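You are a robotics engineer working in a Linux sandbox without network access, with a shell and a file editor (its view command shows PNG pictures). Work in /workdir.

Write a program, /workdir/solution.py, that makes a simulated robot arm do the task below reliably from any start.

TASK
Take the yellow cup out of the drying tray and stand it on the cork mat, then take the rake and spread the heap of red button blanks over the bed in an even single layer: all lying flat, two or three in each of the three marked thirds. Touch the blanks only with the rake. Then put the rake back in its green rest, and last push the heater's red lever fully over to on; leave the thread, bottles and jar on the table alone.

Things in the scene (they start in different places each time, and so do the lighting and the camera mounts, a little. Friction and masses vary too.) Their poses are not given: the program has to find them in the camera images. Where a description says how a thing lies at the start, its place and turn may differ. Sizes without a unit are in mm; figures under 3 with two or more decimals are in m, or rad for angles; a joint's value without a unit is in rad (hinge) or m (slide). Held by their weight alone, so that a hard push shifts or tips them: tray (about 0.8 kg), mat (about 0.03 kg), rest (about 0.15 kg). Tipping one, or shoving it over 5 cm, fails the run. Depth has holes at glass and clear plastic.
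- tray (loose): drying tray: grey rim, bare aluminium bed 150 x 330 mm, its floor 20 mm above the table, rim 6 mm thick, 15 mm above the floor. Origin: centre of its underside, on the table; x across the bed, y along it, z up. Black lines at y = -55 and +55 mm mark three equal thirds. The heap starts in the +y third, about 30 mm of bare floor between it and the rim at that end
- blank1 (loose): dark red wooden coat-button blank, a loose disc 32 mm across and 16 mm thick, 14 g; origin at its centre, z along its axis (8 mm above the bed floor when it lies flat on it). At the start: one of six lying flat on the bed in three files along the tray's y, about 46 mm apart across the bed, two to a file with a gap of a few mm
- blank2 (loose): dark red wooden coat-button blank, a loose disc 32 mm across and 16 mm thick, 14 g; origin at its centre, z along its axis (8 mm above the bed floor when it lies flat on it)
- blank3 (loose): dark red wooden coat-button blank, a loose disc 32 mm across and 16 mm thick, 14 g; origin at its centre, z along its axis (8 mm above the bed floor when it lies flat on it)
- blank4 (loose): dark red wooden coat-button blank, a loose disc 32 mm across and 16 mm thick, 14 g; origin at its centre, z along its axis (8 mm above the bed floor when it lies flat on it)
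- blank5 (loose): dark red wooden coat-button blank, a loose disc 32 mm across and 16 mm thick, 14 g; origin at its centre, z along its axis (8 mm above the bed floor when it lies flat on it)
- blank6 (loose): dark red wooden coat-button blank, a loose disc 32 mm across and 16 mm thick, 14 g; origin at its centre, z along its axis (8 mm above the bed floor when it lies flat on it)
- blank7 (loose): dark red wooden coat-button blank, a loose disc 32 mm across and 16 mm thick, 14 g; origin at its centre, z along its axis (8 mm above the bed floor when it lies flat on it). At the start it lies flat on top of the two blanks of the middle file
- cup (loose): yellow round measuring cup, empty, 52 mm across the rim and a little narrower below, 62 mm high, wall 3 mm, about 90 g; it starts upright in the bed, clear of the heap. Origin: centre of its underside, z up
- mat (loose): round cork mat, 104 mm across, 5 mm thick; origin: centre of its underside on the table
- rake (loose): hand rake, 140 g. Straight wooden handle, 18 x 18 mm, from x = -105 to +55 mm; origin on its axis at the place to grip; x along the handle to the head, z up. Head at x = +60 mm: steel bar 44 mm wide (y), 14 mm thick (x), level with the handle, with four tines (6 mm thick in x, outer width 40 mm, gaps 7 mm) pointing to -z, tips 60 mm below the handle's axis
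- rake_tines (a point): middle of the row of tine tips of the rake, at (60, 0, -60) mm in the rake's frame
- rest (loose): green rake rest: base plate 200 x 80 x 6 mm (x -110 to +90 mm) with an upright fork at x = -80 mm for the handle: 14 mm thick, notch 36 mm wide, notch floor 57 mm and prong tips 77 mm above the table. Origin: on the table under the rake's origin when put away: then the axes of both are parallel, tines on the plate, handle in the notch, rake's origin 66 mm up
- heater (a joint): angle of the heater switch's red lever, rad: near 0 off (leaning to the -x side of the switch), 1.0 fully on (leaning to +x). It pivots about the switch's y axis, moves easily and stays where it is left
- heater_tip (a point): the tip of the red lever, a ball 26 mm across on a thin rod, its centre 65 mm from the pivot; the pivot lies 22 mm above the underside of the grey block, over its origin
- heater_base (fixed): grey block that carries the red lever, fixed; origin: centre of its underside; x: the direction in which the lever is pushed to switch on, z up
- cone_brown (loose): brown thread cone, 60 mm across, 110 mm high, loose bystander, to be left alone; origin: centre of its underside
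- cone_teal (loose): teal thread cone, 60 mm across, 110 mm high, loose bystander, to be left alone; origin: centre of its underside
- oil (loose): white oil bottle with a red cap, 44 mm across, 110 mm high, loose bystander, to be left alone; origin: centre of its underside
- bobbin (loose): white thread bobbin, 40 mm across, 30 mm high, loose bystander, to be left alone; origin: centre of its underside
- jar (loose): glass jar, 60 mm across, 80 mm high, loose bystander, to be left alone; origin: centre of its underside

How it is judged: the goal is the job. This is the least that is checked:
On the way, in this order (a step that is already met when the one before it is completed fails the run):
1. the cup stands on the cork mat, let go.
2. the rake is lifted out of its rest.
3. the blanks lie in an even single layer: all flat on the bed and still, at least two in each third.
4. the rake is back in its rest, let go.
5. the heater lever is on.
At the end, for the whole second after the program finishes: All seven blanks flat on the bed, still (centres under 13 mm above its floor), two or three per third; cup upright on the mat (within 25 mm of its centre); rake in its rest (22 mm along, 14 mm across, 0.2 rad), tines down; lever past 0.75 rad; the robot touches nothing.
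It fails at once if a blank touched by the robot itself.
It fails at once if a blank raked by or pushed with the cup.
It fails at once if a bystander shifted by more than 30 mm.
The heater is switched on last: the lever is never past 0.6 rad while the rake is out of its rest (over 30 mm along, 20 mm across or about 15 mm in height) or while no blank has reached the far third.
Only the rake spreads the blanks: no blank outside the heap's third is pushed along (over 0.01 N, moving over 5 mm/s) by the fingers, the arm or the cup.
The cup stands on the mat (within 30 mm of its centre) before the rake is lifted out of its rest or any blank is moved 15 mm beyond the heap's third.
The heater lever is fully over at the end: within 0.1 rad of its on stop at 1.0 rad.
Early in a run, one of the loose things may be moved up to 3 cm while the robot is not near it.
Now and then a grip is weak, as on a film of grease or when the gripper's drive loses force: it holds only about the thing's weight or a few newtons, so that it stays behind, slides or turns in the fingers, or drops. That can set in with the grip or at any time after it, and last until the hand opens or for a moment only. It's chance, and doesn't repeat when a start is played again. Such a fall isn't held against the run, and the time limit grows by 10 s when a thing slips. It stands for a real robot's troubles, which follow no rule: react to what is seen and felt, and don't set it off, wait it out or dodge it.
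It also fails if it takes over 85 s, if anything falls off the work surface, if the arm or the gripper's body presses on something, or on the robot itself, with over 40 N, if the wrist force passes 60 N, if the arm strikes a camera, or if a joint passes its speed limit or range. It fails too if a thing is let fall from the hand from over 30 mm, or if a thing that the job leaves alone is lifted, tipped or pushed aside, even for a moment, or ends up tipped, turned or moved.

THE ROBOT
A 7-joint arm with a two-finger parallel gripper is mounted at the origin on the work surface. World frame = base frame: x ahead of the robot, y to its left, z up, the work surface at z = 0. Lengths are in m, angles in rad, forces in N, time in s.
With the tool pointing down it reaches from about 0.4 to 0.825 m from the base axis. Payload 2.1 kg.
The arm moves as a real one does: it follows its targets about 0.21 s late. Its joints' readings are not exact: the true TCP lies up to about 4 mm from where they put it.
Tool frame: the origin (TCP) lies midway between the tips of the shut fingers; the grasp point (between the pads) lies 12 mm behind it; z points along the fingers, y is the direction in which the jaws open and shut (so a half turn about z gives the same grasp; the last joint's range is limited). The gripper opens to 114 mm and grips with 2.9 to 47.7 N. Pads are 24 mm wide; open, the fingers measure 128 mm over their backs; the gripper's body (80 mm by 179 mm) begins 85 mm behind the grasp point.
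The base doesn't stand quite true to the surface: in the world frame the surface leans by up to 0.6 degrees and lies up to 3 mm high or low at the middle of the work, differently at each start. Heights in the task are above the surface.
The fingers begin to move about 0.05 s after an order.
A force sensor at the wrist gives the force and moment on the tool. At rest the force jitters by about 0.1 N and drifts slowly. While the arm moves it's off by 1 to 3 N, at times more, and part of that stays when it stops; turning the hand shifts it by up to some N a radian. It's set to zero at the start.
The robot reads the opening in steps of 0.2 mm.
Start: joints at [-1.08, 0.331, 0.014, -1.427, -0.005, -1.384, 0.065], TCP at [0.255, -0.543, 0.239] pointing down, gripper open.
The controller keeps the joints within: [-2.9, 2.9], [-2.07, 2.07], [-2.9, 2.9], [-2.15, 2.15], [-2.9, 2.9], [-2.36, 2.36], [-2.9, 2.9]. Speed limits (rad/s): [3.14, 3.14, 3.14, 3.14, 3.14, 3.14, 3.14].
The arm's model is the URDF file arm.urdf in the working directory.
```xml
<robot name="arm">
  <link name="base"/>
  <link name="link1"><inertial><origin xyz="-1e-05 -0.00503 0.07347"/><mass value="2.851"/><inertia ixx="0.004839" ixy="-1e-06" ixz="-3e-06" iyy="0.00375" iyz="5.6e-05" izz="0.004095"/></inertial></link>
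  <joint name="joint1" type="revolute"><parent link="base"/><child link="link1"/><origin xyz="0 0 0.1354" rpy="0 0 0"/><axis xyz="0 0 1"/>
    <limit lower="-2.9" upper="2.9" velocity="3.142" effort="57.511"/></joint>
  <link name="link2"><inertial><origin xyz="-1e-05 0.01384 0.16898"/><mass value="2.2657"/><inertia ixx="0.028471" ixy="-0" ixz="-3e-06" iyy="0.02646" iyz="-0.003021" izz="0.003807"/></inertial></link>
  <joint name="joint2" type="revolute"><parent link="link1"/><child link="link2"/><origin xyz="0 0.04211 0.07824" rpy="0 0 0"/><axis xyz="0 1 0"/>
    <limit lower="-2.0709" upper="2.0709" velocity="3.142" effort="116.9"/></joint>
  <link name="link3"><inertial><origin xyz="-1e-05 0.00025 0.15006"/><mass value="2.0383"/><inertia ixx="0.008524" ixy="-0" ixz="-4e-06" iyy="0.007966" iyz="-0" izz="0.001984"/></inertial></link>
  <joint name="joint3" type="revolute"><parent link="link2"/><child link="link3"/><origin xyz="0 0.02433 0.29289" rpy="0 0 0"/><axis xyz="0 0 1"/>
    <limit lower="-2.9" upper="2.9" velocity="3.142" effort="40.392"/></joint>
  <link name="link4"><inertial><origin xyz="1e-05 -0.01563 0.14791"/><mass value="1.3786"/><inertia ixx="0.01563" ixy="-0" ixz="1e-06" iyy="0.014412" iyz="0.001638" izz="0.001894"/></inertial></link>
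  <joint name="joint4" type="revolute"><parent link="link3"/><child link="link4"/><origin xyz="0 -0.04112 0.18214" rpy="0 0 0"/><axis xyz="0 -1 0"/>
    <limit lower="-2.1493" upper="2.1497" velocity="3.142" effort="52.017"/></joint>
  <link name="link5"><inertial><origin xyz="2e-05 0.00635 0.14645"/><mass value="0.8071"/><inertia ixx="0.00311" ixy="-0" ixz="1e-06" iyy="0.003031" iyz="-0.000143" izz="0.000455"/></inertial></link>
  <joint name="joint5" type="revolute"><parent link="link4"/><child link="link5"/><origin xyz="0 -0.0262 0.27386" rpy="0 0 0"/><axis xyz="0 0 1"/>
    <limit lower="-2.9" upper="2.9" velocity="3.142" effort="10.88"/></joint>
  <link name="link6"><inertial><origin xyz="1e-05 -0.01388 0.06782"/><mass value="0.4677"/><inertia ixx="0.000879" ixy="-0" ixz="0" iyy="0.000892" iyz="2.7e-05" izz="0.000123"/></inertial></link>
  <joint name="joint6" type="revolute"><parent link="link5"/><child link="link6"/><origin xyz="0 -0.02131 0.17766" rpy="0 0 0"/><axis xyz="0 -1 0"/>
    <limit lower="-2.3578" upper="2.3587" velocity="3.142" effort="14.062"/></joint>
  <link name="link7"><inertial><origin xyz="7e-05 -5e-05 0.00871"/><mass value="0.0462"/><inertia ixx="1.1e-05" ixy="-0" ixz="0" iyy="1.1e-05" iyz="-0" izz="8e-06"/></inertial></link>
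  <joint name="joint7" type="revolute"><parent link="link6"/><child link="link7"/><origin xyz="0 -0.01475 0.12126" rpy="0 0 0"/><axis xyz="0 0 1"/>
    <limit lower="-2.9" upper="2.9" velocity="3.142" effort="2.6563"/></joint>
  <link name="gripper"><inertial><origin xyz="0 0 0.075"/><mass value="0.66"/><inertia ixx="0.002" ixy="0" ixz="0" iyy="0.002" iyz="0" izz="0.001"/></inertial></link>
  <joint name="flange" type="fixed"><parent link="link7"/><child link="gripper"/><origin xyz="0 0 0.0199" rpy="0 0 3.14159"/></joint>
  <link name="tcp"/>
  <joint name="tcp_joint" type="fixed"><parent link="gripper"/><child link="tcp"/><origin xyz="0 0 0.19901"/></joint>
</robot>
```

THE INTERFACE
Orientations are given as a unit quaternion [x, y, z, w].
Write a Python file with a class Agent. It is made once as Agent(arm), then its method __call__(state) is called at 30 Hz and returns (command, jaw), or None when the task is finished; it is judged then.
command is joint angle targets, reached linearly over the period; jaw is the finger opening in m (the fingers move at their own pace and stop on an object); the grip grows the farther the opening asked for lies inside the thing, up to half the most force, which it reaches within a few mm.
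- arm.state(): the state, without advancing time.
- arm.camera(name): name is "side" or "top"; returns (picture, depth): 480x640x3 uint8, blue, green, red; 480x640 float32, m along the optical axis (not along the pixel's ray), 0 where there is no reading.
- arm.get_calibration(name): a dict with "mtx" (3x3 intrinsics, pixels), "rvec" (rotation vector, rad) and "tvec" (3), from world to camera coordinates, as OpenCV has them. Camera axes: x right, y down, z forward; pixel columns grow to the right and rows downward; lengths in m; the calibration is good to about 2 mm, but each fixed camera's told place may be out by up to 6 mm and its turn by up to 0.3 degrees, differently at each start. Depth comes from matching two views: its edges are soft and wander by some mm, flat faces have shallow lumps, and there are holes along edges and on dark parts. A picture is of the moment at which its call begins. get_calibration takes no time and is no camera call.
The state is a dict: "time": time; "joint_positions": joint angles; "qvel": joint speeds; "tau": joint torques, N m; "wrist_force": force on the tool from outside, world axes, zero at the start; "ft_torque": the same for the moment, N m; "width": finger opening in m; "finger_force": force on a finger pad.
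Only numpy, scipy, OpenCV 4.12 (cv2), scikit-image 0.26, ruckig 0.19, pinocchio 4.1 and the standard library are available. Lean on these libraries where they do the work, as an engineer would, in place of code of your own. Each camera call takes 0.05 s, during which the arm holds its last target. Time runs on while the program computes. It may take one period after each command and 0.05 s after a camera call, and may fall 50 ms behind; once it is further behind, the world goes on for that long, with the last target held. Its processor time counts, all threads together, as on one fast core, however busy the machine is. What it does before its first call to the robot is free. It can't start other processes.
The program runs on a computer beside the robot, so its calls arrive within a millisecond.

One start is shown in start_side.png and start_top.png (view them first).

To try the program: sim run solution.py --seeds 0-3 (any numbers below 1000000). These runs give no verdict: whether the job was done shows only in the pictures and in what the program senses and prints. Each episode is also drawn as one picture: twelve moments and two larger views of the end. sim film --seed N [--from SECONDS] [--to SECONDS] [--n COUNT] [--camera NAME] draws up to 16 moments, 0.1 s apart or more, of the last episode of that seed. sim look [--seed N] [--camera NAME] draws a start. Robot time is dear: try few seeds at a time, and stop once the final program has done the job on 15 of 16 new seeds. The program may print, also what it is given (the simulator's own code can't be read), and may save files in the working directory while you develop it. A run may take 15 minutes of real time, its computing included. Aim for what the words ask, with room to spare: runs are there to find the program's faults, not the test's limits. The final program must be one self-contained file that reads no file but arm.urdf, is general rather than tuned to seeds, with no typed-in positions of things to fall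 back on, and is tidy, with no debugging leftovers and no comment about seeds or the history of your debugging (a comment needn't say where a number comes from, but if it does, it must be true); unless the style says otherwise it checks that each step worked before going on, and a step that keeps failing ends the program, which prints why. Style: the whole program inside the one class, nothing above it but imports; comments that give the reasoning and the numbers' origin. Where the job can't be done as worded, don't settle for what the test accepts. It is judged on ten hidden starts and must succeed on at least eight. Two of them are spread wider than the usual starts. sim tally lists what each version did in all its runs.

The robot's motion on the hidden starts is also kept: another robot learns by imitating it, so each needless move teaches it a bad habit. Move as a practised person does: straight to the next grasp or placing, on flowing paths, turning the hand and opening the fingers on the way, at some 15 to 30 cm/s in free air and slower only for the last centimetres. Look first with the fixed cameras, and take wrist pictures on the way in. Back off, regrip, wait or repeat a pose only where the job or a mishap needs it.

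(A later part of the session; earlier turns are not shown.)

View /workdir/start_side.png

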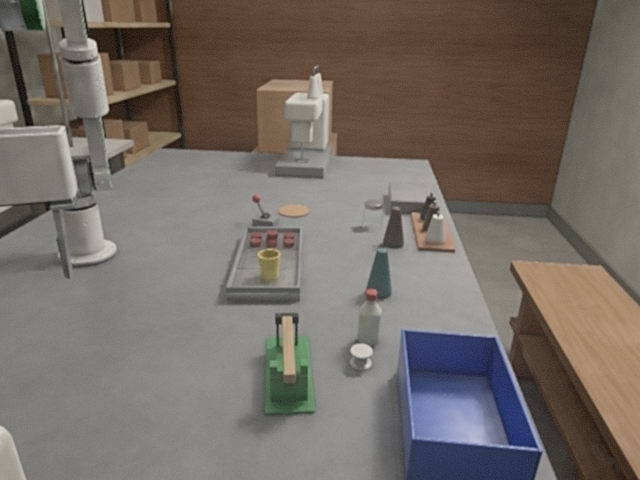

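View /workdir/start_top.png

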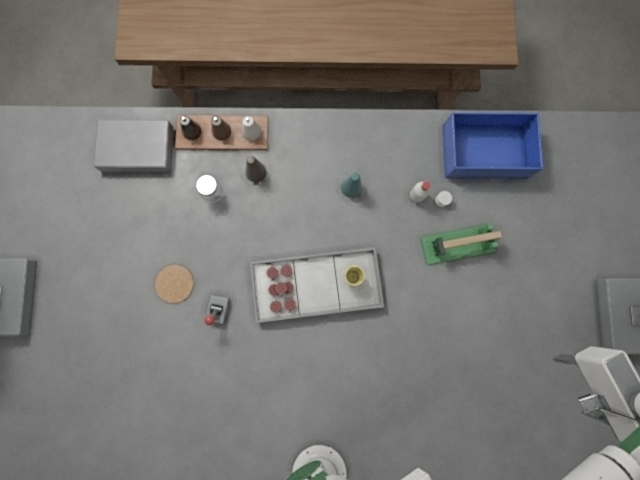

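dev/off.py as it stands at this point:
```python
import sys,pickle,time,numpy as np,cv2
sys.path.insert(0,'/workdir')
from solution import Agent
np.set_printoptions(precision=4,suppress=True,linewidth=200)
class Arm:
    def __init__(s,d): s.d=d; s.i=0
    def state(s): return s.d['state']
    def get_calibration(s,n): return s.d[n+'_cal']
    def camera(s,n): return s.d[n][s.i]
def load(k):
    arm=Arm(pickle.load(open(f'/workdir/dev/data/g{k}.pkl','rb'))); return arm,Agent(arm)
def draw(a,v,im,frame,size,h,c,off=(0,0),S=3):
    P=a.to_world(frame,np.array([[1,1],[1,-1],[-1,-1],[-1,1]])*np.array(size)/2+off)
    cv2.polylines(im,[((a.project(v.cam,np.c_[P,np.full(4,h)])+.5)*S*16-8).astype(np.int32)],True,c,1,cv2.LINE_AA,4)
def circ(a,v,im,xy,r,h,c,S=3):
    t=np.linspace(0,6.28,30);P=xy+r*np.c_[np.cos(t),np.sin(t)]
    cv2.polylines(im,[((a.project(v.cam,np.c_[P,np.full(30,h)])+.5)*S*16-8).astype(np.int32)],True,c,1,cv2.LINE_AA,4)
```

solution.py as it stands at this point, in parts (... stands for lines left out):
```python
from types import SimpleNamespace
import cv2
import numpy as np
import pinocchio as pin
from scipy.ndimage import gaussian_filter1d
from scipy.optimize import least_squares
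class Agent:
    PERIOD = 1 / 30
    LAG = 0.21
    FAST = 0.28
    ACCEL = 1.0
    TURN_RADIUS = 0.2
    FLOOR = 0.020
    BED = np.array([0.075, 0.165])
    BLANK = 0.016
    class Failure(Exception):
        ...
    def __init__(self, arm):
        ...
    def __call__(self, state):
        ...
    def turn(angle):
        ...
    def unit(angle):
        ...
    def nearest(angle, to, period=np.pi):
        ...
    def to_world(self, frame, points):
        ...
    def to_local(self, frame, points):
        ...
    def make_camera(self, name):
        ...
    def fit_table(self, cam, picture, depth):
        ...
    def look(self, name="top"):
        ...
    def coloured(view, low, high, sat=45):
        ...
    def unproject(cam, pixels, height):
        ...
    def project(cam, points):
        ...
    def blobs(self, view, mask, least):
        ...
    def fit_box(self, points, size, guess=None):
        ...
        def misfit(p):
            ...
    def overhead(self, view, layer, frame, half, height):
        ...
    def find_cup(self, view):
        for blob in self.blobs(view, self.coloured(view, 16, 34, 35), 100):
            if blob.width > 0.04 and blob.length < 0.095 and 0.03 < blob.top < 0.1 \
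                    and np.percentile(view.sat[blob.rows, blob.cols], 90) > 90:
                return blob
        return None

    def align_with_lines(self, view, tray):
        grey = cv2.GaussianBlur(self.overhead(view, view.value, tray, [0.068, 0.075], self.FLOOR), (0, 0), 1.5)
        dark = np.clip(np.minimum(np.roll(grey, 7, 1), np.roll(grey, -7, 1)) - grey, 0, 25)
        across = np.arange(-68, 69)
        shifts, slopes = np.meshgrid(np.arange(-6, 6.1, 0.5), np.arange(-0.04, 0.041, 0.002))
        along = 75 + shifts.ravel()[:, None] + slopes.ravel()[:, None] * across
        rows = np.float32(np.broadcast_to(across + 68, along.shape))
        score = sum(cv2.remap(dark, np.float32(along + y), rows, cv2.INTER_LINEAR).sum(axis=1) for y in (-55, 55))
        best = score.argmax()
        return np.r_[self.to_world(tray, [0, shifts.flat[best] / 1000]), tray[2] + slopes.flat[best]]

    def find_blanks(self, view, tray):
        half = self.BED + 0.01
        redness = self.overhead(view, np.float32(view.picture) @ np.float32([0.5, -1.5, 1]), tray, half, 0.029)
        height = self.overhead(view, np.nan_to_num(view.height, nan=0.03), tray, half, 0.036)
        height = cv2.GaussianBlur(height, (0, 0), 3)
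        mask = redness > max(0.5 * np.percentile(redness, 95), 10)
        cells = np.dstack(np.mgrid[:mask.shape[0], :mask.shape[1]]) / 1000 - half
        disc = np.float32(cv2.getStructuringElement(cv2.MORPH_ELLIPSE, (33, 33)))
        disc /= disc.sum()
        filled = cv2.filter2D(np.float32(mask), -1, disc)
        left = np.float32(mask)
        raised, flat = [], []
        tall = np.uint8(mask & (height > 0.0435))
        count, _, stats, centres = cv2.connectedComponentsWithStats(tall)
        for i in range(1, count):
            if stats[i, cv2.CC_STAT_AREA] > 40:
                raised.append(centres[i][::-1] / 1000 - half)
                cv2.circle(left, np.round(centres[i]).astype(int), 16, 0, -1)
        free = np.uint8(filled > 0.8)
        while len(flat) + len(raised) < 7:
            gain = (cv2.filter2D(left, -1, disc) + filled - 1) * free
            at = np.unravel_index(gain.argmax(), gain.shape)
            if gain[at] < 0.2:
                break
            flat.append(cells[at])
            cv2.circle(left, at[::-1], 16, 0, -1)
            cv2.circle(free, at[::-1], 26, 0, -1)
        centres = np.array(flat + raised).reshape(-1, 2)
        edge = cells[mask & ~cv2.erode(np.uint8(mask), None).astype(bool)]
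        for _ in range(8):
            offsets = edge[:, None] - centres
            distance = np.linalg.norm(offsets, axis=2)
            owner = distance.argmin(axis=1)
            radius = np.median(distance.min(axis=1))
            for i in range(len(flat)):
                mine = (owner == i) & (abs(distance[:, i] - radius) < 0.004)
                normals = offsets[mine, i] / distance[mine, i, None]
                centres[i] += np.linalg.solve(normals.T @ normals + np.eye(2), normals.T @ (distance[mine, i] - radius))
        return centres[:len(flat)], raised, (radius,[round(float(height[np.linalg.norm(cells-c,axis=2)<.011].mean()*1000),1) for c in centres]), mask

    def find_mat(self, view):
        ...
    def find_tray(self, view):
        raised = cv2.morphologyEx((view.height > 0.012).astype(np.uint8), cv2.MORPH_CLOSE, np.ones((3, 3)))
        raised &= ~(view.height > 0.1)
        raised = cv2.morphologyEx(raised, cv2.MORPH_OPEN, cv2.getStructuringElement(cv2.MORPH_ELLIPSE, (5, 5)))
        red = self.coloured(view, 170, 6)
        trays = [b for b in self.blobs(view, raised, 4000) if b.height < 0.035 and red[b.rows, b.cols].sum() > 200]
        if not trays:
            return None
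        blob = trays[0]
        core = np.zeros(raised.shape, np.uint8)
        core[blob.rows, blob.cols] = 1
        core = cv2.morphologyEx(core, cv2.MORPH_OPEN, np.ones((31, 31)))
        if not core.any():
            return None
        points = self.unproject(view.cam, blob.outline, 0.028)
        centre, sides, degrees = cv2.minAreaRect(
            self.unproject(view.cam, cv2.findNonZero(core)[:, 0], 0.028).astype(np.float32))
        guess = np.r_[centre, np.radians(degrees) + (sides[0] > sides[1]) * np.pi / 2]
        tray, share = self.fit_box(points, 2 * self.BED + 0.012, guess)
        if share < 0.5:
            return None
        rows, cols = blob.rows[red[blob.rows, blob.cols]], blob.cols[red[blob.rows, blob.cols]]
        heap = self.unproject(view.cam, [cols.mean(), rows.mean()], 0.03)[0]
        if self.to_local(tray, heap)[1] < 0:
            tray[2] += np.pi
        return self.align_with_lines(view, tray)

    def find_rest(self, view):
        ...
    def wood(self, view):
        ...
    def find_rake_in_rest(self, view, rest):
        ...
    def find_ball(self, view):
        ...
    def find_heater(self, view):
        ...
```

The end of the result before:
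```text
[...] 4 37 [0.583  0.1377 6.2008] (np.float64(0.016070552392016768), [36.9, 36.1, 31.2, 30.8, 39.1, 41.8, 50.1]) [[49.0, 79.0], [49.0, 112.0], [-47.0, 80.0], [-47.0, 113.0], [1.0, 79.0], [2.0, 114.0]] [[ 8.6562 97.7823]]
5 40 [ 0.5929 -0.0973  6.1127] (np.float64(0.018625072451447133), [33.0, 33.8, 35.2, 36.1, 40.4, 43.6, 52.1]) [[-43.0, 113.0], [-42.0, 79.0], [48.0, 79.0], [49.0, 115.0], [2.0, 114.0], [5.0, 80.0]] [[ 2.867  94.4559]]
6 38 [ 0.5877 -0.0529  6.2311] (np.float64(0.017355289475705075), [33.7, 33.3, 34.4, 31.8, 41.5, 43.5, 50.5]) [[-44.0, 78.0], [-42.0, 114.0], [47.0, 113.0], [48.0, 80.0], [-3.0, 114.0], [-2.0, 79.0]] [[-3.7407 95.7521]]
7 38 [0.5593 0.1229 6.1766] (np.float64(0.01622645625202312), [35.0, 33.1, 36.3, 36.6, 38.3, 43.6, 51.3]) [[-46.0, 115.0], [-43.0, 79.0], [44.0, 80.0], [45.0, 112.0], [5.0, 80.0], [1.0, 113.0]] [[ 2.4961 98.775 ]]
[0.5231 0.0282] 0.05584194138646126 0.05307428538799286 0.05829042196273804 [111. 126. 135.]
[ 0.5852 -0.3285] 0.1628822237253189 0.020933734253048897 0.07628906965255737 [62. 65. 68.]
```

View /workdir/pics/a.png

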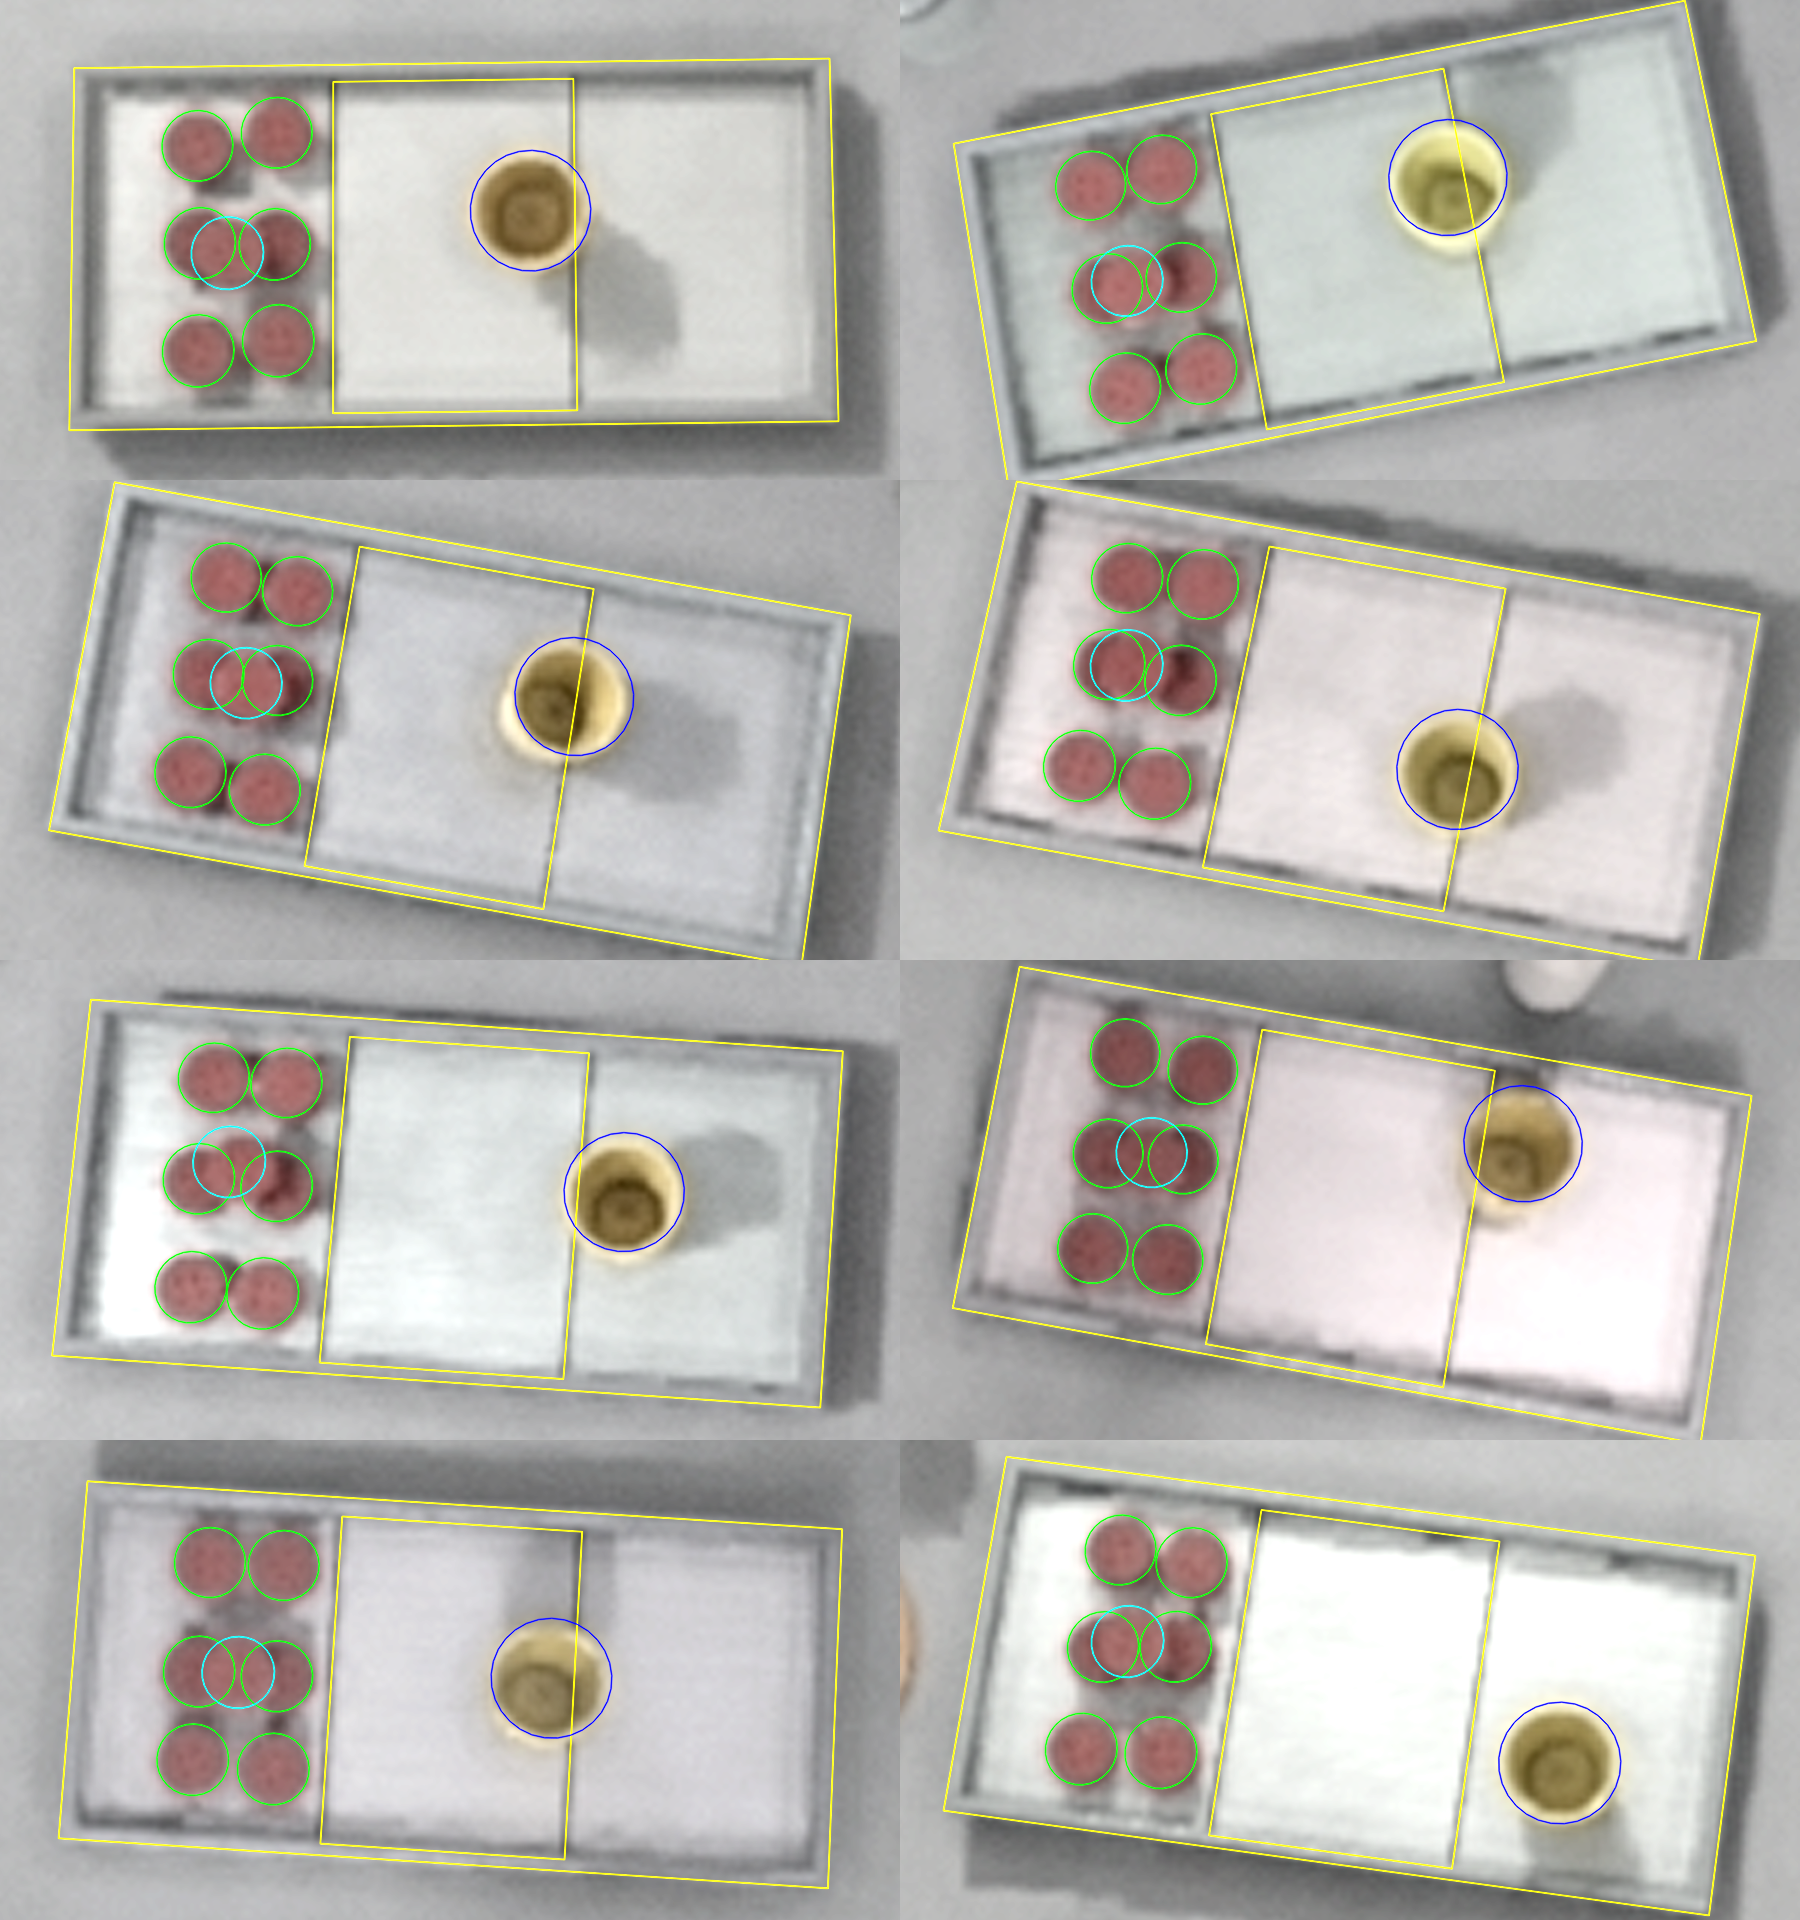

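```bash
cd /workdir; python3 - <<'E'
s=open('solution.py').read()
a=s.index('    def align_with_lines'); b=s.index('    def find_blanks')
s=s[:a]+s[b:]
s=s.replace("return self.align_with_lines(view, tray)","return tray")
s+='''
    # ------------------------------------------------------------------ motion

    @staticmethod
    def frame(pose):
        return pin.SE3(pin.rpy.rpyToMatrix(np.pi, pose[4], pose[3]), np.array(pose[:3], float))

    def hand(self, state):
        pin.framesForwardKinematics(self.model, self.data, np.asarray(state["joint_positions"], float))
        return self.data.oMf[self.tcp].copy()

    def aim(self, pose):
        goal = self.frame(pose)
        weight = np.array([1, 1, 1, 0.1, 0.1, 0.1])
        low, high = self.model.lowerPositionLimit + 0.04, self.model.upperPositionLimit - 0.04
        high[3] = -0.2
        q = self.q.copy()
        for _ in range(4):
            jac = pin.computeFrameJacobian(self.model, self.data, q, self.tcp, pin.LOCAL_WORLD_ALIGNED)
            now = pin.updateFramePlacement(self.model, self.data, self.tcp)
            error = weight * np.r_[goal.translation - now.translation, pin.log3(goal.rotation @ now.rotation.T)]
            jac = weight[:, None] * jac
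            jac[:, 2] = 0
            for _ in range(2):
                step = jac.T @ np.linalg.solve(jac @ jac.T + 1e-5 * np.eye(6), error)
                jac[:, (q + step < low) | (q + step > high)] = 0
            q = np.clip(q + step, low, high)
        step = q - self.q
        self.q = self.q + step / max(1, abs(step).max() / (2.2 * self.PERIOD))
        self.pose = np.array(pose)

    def plan(self, legs):
        scale = np.array([1, 1, 1, self.TURN_RADIUS, self.TURN_RADIUS])
        legs = [(np.asarray(pose) * scale, speed, corner) for pose, speed, corner in legs]
        start = self.pose * scale
        moving = np.linalg.norm(self.velocity * scale)
        if moving > 0.01:
            lead = 0.6 * moving ** 2 / self.ACCEL
            legs.insert(0, (start + self.velocity * scale / moving * lead, moving, lead))
        corners, speeds, cuts = [start], [], [0]
        for point, speed, corner in legs:
            if np.linalg.norm(point - corners[-1]) > 2e-4:
                corners.append(point), speeds.append(speed), cuts.append(corner)
        if not speeds:
            return np.array([0, 1e-3]), np.array([self.pose, self.pose])
        corners, cuts = np.array(corners), np.array(cuts, float)
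        cuts[-1] = 0
        lengths = np.linalg.norm(np.diff(corners, axis=0), axis=1)
        ways = np.diff(corners, axis=0) / lengths[:, None]
        share = np.minimum(1, lengths / (cuts[:-1] + cuts[1:] + 1e-9))
        points, limits = [start[None]], [[speeds[0]]]
        for i, way in enumerate(ways):
            end = corners[i + 1] - way * cuts[i + 1] * share[i]
            n = int(np.linalg.norm(end - points[-1][-1]) / 5e-4)
            if n:
                points.append(np.linspace(points[-1][-1], end, n + 1)[1:])
                limits.append(np.full(n, speeds[i]))
            if cuts[i + 1] > 0:
                out = corners[i + 1] + ways[i + 1] * cuts[i + 1] * share[i + 1]
                n = int(cuts[i + 1] * (share[i] + share[i + 1]) / 5e-4) + 2
                u = np.linspace(0, 1, n + 1)[1:, None]
                points.append((1 - u) ** 2 * end + 2 * u * (1 - u) * corners[i + 1] + u ** 2 * out)
                limits.append(np.linspace(speeds[i], speeds[i + 1], n))
        points, limits = np.vstack(points), np.concatenate(limits)
        steps = np.linalg.norm(np.diff(points, axis=0), axis=1) + 1e-9
        bend = np.linalg.norm(np.diff(np.diff(points, axis=0) / steps[:, None], axis=0), axis=1) / steps[1:]
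        square = np.minimum(limits ** 2, np.r_[max(moving, 0.005) ** 2, self.ACCEL / (bend + 1e-6), 0])
        gain = 2 * self.ACCEL * np.r_[0, np.cumsum(steps)]
        square = np.minimum.accumulate(square - gain) + gain
        square = np.minimum.accumulate((square + gain)[::-1])[::-1] - gain
        speed = np.sqrt(np.maximum(square, 0))
        return np.r_[0, np.cumsum(2 * steps / (speed[1:] + speed[:-1]))], points / scale

    def move(self, legs, until=None):
        times, poses = self.plan(legs)
        clock = 0
        while clock < times[-1]:
            clock += self.PERIOD
            pose = np.array([np.interp(clock, times, axis) for axis in poses.T])
            self.velocity = (pose - self.pose) / self.PERIOD
            self.aim(pose)
            yield
            if until is not None and until():
                return True
        self.velocity = np.zeros(5)
        return False

    def wait(self, seconds):
        end = self.state["time"] + seconds
        while self.state["time"] < end:
            yield

    def surface(self, xy):
        return self.table[:2] @ xy[:2] + self.table[2]

    def at(self, xy, height, yaw, pitch=0.0):
        return np.r_[xy[:2], self.surface(xy) + height, yaw, pitch]

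    def job(self):
        self.q = np.array(self.state["joint_positions"], float)
        self.jaw = self.state["width"]
        hand = self.hand(self.state)
        roll, pitch, yaw = pin.rpy.matrixToRpy(hand.rotation)
        self.pose = np.r_[hand.translation, yaw, pitch]
        view = self.look()
        self.look("side")
        self.table = 0.5 * (self.cameras["top"].plane + self.cameras["side"].plane)
        self.table[2] -= 0.6 * self.surface(np.array([0.55, 0]))
        cup = self.unproject(view.cam, self.find_cup(view).middle, 0.062)[0]
        mat = self.find_mat(view)
        tray = self.find_tray(view)
        heater = self.find_heater(view)
        F = self.FAST
        yaw = self.nearest(tray[2] + np.pi / 2, -np.pi / 2)
        self.jaw = 0.09
        yield from self.move([(self.at(cup, 0.14, yaw), F, 0.05), (self.at(cup, 0.07, yaw), 0.15, 0), (self.at(cup, 0.048, yaw), 0.08, 0)])
        yield from self.wait(0.3)
        self.jaw = 0.035
        yield from self.wait(0.6)
        self.mark('cup gripped')
        yield from self.move([(self.at(cup, 0.125, yaw), F, 0.04), (self.at(mat, 0.125, yaw), F, 0.05), (self.at(mat, 0.045, yaw), 0.15, 0)])
        yield from self.touch(self.at(mat, 0.025, yaw), 0.015)
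        print('cup touch', self.hand(self.state).translation - self.at(mat, 0.033, yaw)[:3])
        self.jaw = 0.09
        yield from self.wait(0.5)
        view = self.look()
        rest = self.find_rest(view)
        rake = self.find_rake_in_rest(view, rest)
        yaw = self.nearest(rake[2], -np.pi / 2)
        yield from self.move([(self.at(mat, 0.16, self.pose[3]), F, 0.05), (self.at(rake, 0.16, yaw), F, 0.06), (self.at(rake, 0.075, yaw), 0.15, 0), (self.at(rake, 0.052, yaw), 0.08, 0)])
        yield from self.wait(0.3)
        self.mark('at rake')
        self.jaw = 0.005
        yield from self.wait(0.9)
        view = self.look(); self.look('side')
        tray = self.find_tray(view)
        flat, raised, info, _ = self.find_blanks(view, tray)
        print('blanks', (flat * 1000).round(1).tolist(), raised, info)
        self.mark('rake gripped')
        yield from self.move([(self.at(rake, 0.12, yaw), F, 0)])
        yield from self.wait(0.8)
        self.mark('rake lifted')
        self.look(); self.look('side')
        home = self.pose.copy()

        def tines(x, y, h, a=0):
            yaw = tray[2] + np.pi / 2 + a
            xy = self.to_world(tray, [x, y]) - 0.06 * self.unit(yaw)
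            return self.at(xy, self.FLOOR + h + 0.046, self.nearest(yaw, -np.pi / 2))

        files = [flat[flat[:, 0] * s > 0.025] for s in (-1, 1)]
        files = [f[np.argsort(-f[:, 1])] for f in files]
        files.sort(key=lambda f: abs(f[0, 0]) - abs(f[1, 0]))
        x = files[0][0, 0]
        yield from self.move([(tines(x, 0.147, 0.06), F, 0)])
        yield from self.wait(0.4)
        self.look(); self.look('side')
        yield from self.move([(tines(x, 0.147, 0.012), 0.1, 0)])
        yield from self.touch(tines(x, 0.147, -0.008), 0.01)
        print('floor touch', self.hand(self.state).translation - tines(x, 0.147, 0)[:3])
        yield from self.move([(tines(x, 0.147, 0.006), 0.1, 0.003), (tines(x, -0.06, 0.006), 0.12, 0.003), (tines(x, -0.055, 0.05), F, 0.02)])
        x = files[1][0, 0]
        yield from self.move([(tines(x, 0.147, 0.05), F, 0.02), (tines(x, 0.147, 0.006), 0.1, 0.003), (tines(x, 0.03, 0.006), 0.12, 0.003), (tines(x, 0.035, 0.05), F, 0.02)])
        x = raised[0][0]
        yield from self.move([(tines(x, 0.147, 0.05), F, 0.02), (tines(x, 0.147, 0.022), 0.1, 0.008), (tines(x, 0.02, 0.022), 0.25, 0.02), (tines(x, -0.03, 0.06), F, 0.03), (home, F, 0)])
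        yield from self.wait(0.4)
        view = self.look(); self.look('side')
        flat, raised, info, _ = self.find_blanks(view, tray)
        print('blanks', (flat * 1000).round(1).tolist(), raised, info)
        yield from self.move([(self.at(rake, 0.06, yaw), 0.12, 0)])
        yield from self.touch(self.at(rake, 0.046, yaw), 0.015)
        print('rake touch', self.hand(self.state).translation - self.at(rake, 0.052, yaw)[:3])
        self.jaw = 0.05
        yield from self.wait(0.4)
        box, ball = heater[:2]
        way = 0.5 * (box[2] + np.arctan2(*(box[:2] - ball)[::-1]))
        yaw2 = self.nearest(way + np.pi / 2, -np.pi / 2)
        yield from self.move([(self.at(rake, 0.15, yaw), F, 0.05), (self.at(np.array([0.48, 0]), 0.15, yaw), F, 0)])
        self.jaw = 0
        p = ball - 0.035 * self.unit(way)
        yield from self.move([(self.at(p, 0.15, yaw2), F, 0.04), (self.at(p, 0.07, yaw2), 0.12, 0.008), (self.at(ball + 0.02 * self.unit(way), 0.07, yaw2), 0.08, 0)])
        yield from self.touch(self.at(ball + 0.06 * self.unit(way), 0.07, yaw2), 0.015, 6)
        print('lever touch', (self.hand(self.state).translation[:2] - ball) @ self.unit(way))
        yield from self.move([(self.at(ball, 0.08, yaw2), 0.1, 0.01), (self.at(ball * [1, 0.4], 0.2, yaw2), F, 0)])
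        yield from self.wait(0.4)
        view = self.look(); self.look('side')
        print('ball', self.find_ball(view), ball, way)

    def touch(self, goal, speed, limit=3):
        base = np.array(self.state['wrist_force'])
        way = (goal - self.pose)[:3]
        way /= np.linalg.norm(way)
        yield from self.wait(0.3)
        base = np.array(self.state['wrist_force'])
        self.mark('touch start')
        hit = yield from self.move([(goal, speed, 0)], lambda: (base - self.state['wrist_force']) @ way > limit)
        self.mark(f'touch {hit}')
        self.velocity = np.zeros(5)
        self.aim(np.r_[self.hand(self.state).translation, self.pose[3:]])

    def mark(self, text):
        print(f"{self.state['time']:.2f} {text}", self.state['width'], self.state['finger_force'], np.round(self.state['wrist_force'], 2), np.round(self.state['ft_torque'], 3))
'''
open('solution.py','w').write(s)
E
cat > dev/logtail.py <<'E'


import pickle, traceback, hashlib
_Base = Agent
class _Arm:
    def __init__(s, arm, log): s.a=arm; s.log=log
    def state(s): return s.a.state()
    def get_calibration(s,n):
        c=s.a.get_calibration(n); s.log[n+'_cal']=c; return c
    def camera(s,n):
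        st=s.a.state(); r=s.a.camera(n); s.log['pics'].append((n,st,r)); return r
class Agent(_Base):
    def __init__(s, arm):
        s.log={'pics':[],'ticks':[]}
        super().__init__(_Arm(arm,s.log))
        s.name=hashlib.md5(np.asarray(s.log['top_cal']['tvec']).tobytes()).hexdigest()[:4]
        print('log',s.name)
    def __call__(s, st):
        try: r=super().__call__(st)
        except Exception: print(traceback.format_exc()); r=None
        if r is not None: s.log['ticks'].append((st,r,s.pose.copy()))
        if r is None or (st['time']>84 and len(s.log['ticks'])%30==0): pickle.dump(s.log,open(f'dev/data/r_{s.name}.pkl','wb'))
        return r
E
cat solution.py dev/logtail.py > dev/logged.py; time sim run dev/logged.py --seeds 0-1
```

```text
seed 0: ran (40.25 s)
  peaks (forces smoothed over 0.04 s; joint_speed as a share of its limit): {'wrist_N': 9.18, 'joint_speed': 0.26}
  printed:
    log 2e0f
    4.37 cup gripped 0.04893 23.825712407553397 [ 1.26 -0.76  0.54] [-0.034  0.076  0.022]
    6.87 touch start 0.04893 23.826134162102335 [ 1.66 -0.56 -0.55] [ 0.001 -0.063 -0.012]
    8.00 touch True 0.04893 23.823122429807313 [ 0.71 -1.08  3.62] [-0.084  0.149 -0.012]
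    cup touch [ 6.05910308e-05  2.73627455e-04 -8.04174845e-04]
    12.82 at rake 0.089938 0.0 [ 1.2  -0.24 -0.19] [ 0.007 -0.039 -0.01 ]
    blanks [[-43.9, 80.6], [-42.0, 115.5], [45.4, 112.6], [48.8, 78.7], [4.2, 79.2], [5.5, 112.1]] [array([0.00448936, 0.10058663])] (np.float64(0.017534753065306562), [35.1, 33.5, 33.3, 34.2, 38.2, 44.9, 50.2])
    13.75 rake gripped 0.017941 23.842597603797913 [ 0.46 -0.15  0.1 ] [0.02  0.062 0.005]
    15.22 rake lifted 0.017941 23.841892182826996 [ 1.07 -0.43 -1.5 ] [-0.04  -0.025 -0.011]
    18.95 touch start 0.017941 23.84156048297882 [ 2.13 -0.96 -1.5 ] [-0.058 -0.064 -0.01 ]
    20.58 touch True 0.017941 23.8409024477005 [ 1.66 -1.18  1.7 ] [0.027 0.003 0.028]
    floor touch [ 4.90747015e-04 -9.20850231e-05 -1.30656430e-03]
    blanks [[-49.4, -10.9], [4.3, 78.7], [4.7, 112.5], [7.5, 32.2], [30.2, -70.7], [60.1, -79.5], [-41.8, 18.7]] [] (np.float64(0.016954100215006984), [32.8, 34.7, 32.6, 35.6, 33.9, 34.4, 33.9])
    30.18 touch start 0.017941 23.842231929302216 [ 1.31 -0.37 -0.86] [-0.022 -0.038 -0.009]
    31.02 touch True 0.017941 23.838356137275696 [0.65 0.53 5.5 ] [0.187 0.098 0.004]
    rake touch [-4.77419377e-05 -9.36270824e-05 -1.25079266e-04]
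    36.12 touch start 0.000466 0.4925030283629894 [ 0.21  0.32 -0.26] [ 0.136  0.165 -0.006]
    37.08 touch True 0.000466 3.8194964826107025 [-6.28 -0.58  3.22] [-0.043  1.503 -0.043]
    lever touch 0.027789263775747305
    ball [0.47161512 0.32410305] [0.41732848 0.32218921] 0.004933251619586257
seed 1: ran (43.55 s)
  peaks (forces smoothed over 0.04 s; joint_speed as a share of its limit): {'wrist_N': 8.38, 'joint_speed': 0.21}
  printed:
    log e94e
    4.53 cup gripped 0.048697 23.799624423619434 [-0.67  0.04  0.11] [-0.009  0.012 -0.017]
    6.97 touch start 0.048697 23.80691926438203 [-0.51  0.11 -0.77] [ 0.004  0.007 -0.001]
    8.07 touch True 0.048697 23.780800490301317 [-1.72 -0.17  5.  ] [-0.097  0.237 -0.022]
    cup touch [ 6.97989412e-05  2.11302948e-04 -6.16481412e-04]
    12.98 at rake 0.089938 0.0 [-0.13 -0.44  0.11] [-0.004  0.017  0.   ]
    blanks [[49.7, 111.4], [50.5, 78.8], [-43.7, 76.8], [-45.1, 112.0], [-0.7, 78.5], [1.2, 112.2]] [array([-0.00028181,  0.09923543])] (np.float64(0.016298754596465972), [32.8, 34.4, 33.8, 34.9, 41.6, 48.1, 53.4])
    13.88 rake gripped 0.017941 23.797582983970642 [-0.3  -0.01  0.59] [ 0.001  0.023 -0.004]
    15.32 rake lifted 0.017941 23.79935771226883 [-0.5  -0.14 -2.01] [-0.01   0.028 -0.   ]
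    19.55 touch start 0.017941 23.799120783805847 [-0.44 -0.33 -1.8 ] [-0.019  0.018 -0.008]
    21.25 touch True 0.017941 23.80280703306198 [-0.58 -0.7   1.46] [0.042 0.153 0.006]
    floor touch [ 5.29512822e-04 -9.70558788e-06 -1.88256833e-03]
    blanks [[47.1, -75.4], [-44.1, 14.5], [60.1, -103.2], [0.7, 113.3], [-0.7, 77.9], [-39.5, -15.0], [-2.1, 25.6]] [] (np.float64(0.01575085378972844), [33.8, 34.3, 34.8, 35.3, 32.9, 34.1, 31.8])
    31.45 touch start 0.017941 23.79928708076477 [-0.78 -0.41 -1.23] [-0.014  0.017 -0.016]
    32.25 touch True 0.017941 23.79836082458496 [-1.36  0.38  3.34] [ 0.147  0.177 -0.   ]
    rake touch [ 1.06612743e-04 -1.43798817e-04  2.40410527e-05]
    38.05 touch start 0.000466 0.5415923148393631 [-1.41  0.35  1.23] [ 0.047  0.199 -0.004]
    40.05 touch True 0.000466 3.4324385225772858 [-7.57 -2.15  2.11] [-0.389  1.461 -0.085]
    lever touch 0.04312526668843882
    ball [0.4841837  0.43450823] [0.42526191 0.42587186] 0.18461332719495402
seed 0 drawn, picture: /workdir/pics/film_10_0.png
seed 1 drawn, picture: /workdir/pics/film_10_1.png
2 run

real	0m51.230s
user	0m0.022s
sys	0m0.016s
```

View /workdir/pics/film_10_0.png

```bash
cd /workdir; cat > dev/plot.py <<'E'
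from off import *
def loadrun(n):
    L=pickle.load(open(f'/workdir/dev/data/r_{n}.pkl','rb'))
    arm=Arm(L); a=Agent(arm)
    T=np.array([s['time'] for s,_,_ in L['ticks']])
    g=lambda k:np.array([s[k] for s,_,_ in L['ticks']])
    P=np.array([a.hand(s).translation for s,_,_ in L['ticks']]); C=np.array([p for _,_,p in L['ticks']])
    return L,a,T,g,P,C
def plot(T,rows,fn,W=1900,H=260):
    out=[]
    for name,Y in rows:
        Y=np.array(Y).reshape(len(T),-1); im=np.full((H,W,3),255,np.uint8); lo,hi=Y.min(),Y.max()+1e-9
        X=(T-T[0])/(T[-1]-T[0])*(W-1)
        for t in np.arange(np.ceil(T[0]),T[-1],1):
            x=int((t-T[0])/(T[-1]-T[0])*(W-1));cv2.line(im,(x,0),(x,H),(225,)*3);cv2.putText(im,str(int(t)),(x,H-3),0,.35,(0,0,0))
        y0=int(H-10-(0-lo)/(hi-lo)*(H-20));cv2.line(im,(0,y0),(W,y0),(180,)*3)
        for y,c in zip(Y.T,[(0,0,220),(0,160,0),(220,0,0),(0,0,0),(200,0,200),(0,200,200),(200,200,0)]):
            cv2.polylines(im,[np.c_[X,H-10-(y-lo)/(hi-lo)*(H-20)].astype(np.int32)],False,c,1,cv2.LINE_AA)
        cv2.putText(im,f'{name} [{lo:.3f},{hi:.3f}]',(5,15),0,.55,(0,0,0));cv2.line(im,(0,H-1),(W,H-1),(0,0,0));out.append(im)
    cv2.imwrite(fn,np.vstack(out))
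if __name__=='__main__':
    L,a,T,g,P,C=loadrun(sys.argv[1])
    m=(T>float(sys.argv[2]))&(T<float(sys.argv[3])) if len(sys.argv)>2 else T>-1
    Cd=np.array([np.interp(T-.21,T+1/30,c) for c in C[:,:3].T]).T
    sp=lambda X:np.linalg.norm(np.gradient(X,T,axis=0),axis=1)
    plot(T[m],[(n,y[m]) for n,y in [('z',np.c_[P[:,2],C[:,2]]),('speed',np.c_[sp(P),sp(C[:,:3])]),('err mm',(P-Cd)*1000),('F',g('wrist_force')),('M',np.clip(g('ft_torque'),-.3,.3)),('w/ff',np.c_[g('width')*1000,g('finger_force')])]],'/workdir/pics/a.png')
E
python3 dev/plot.py 2e0f
```

View /workdir/pics/a.png

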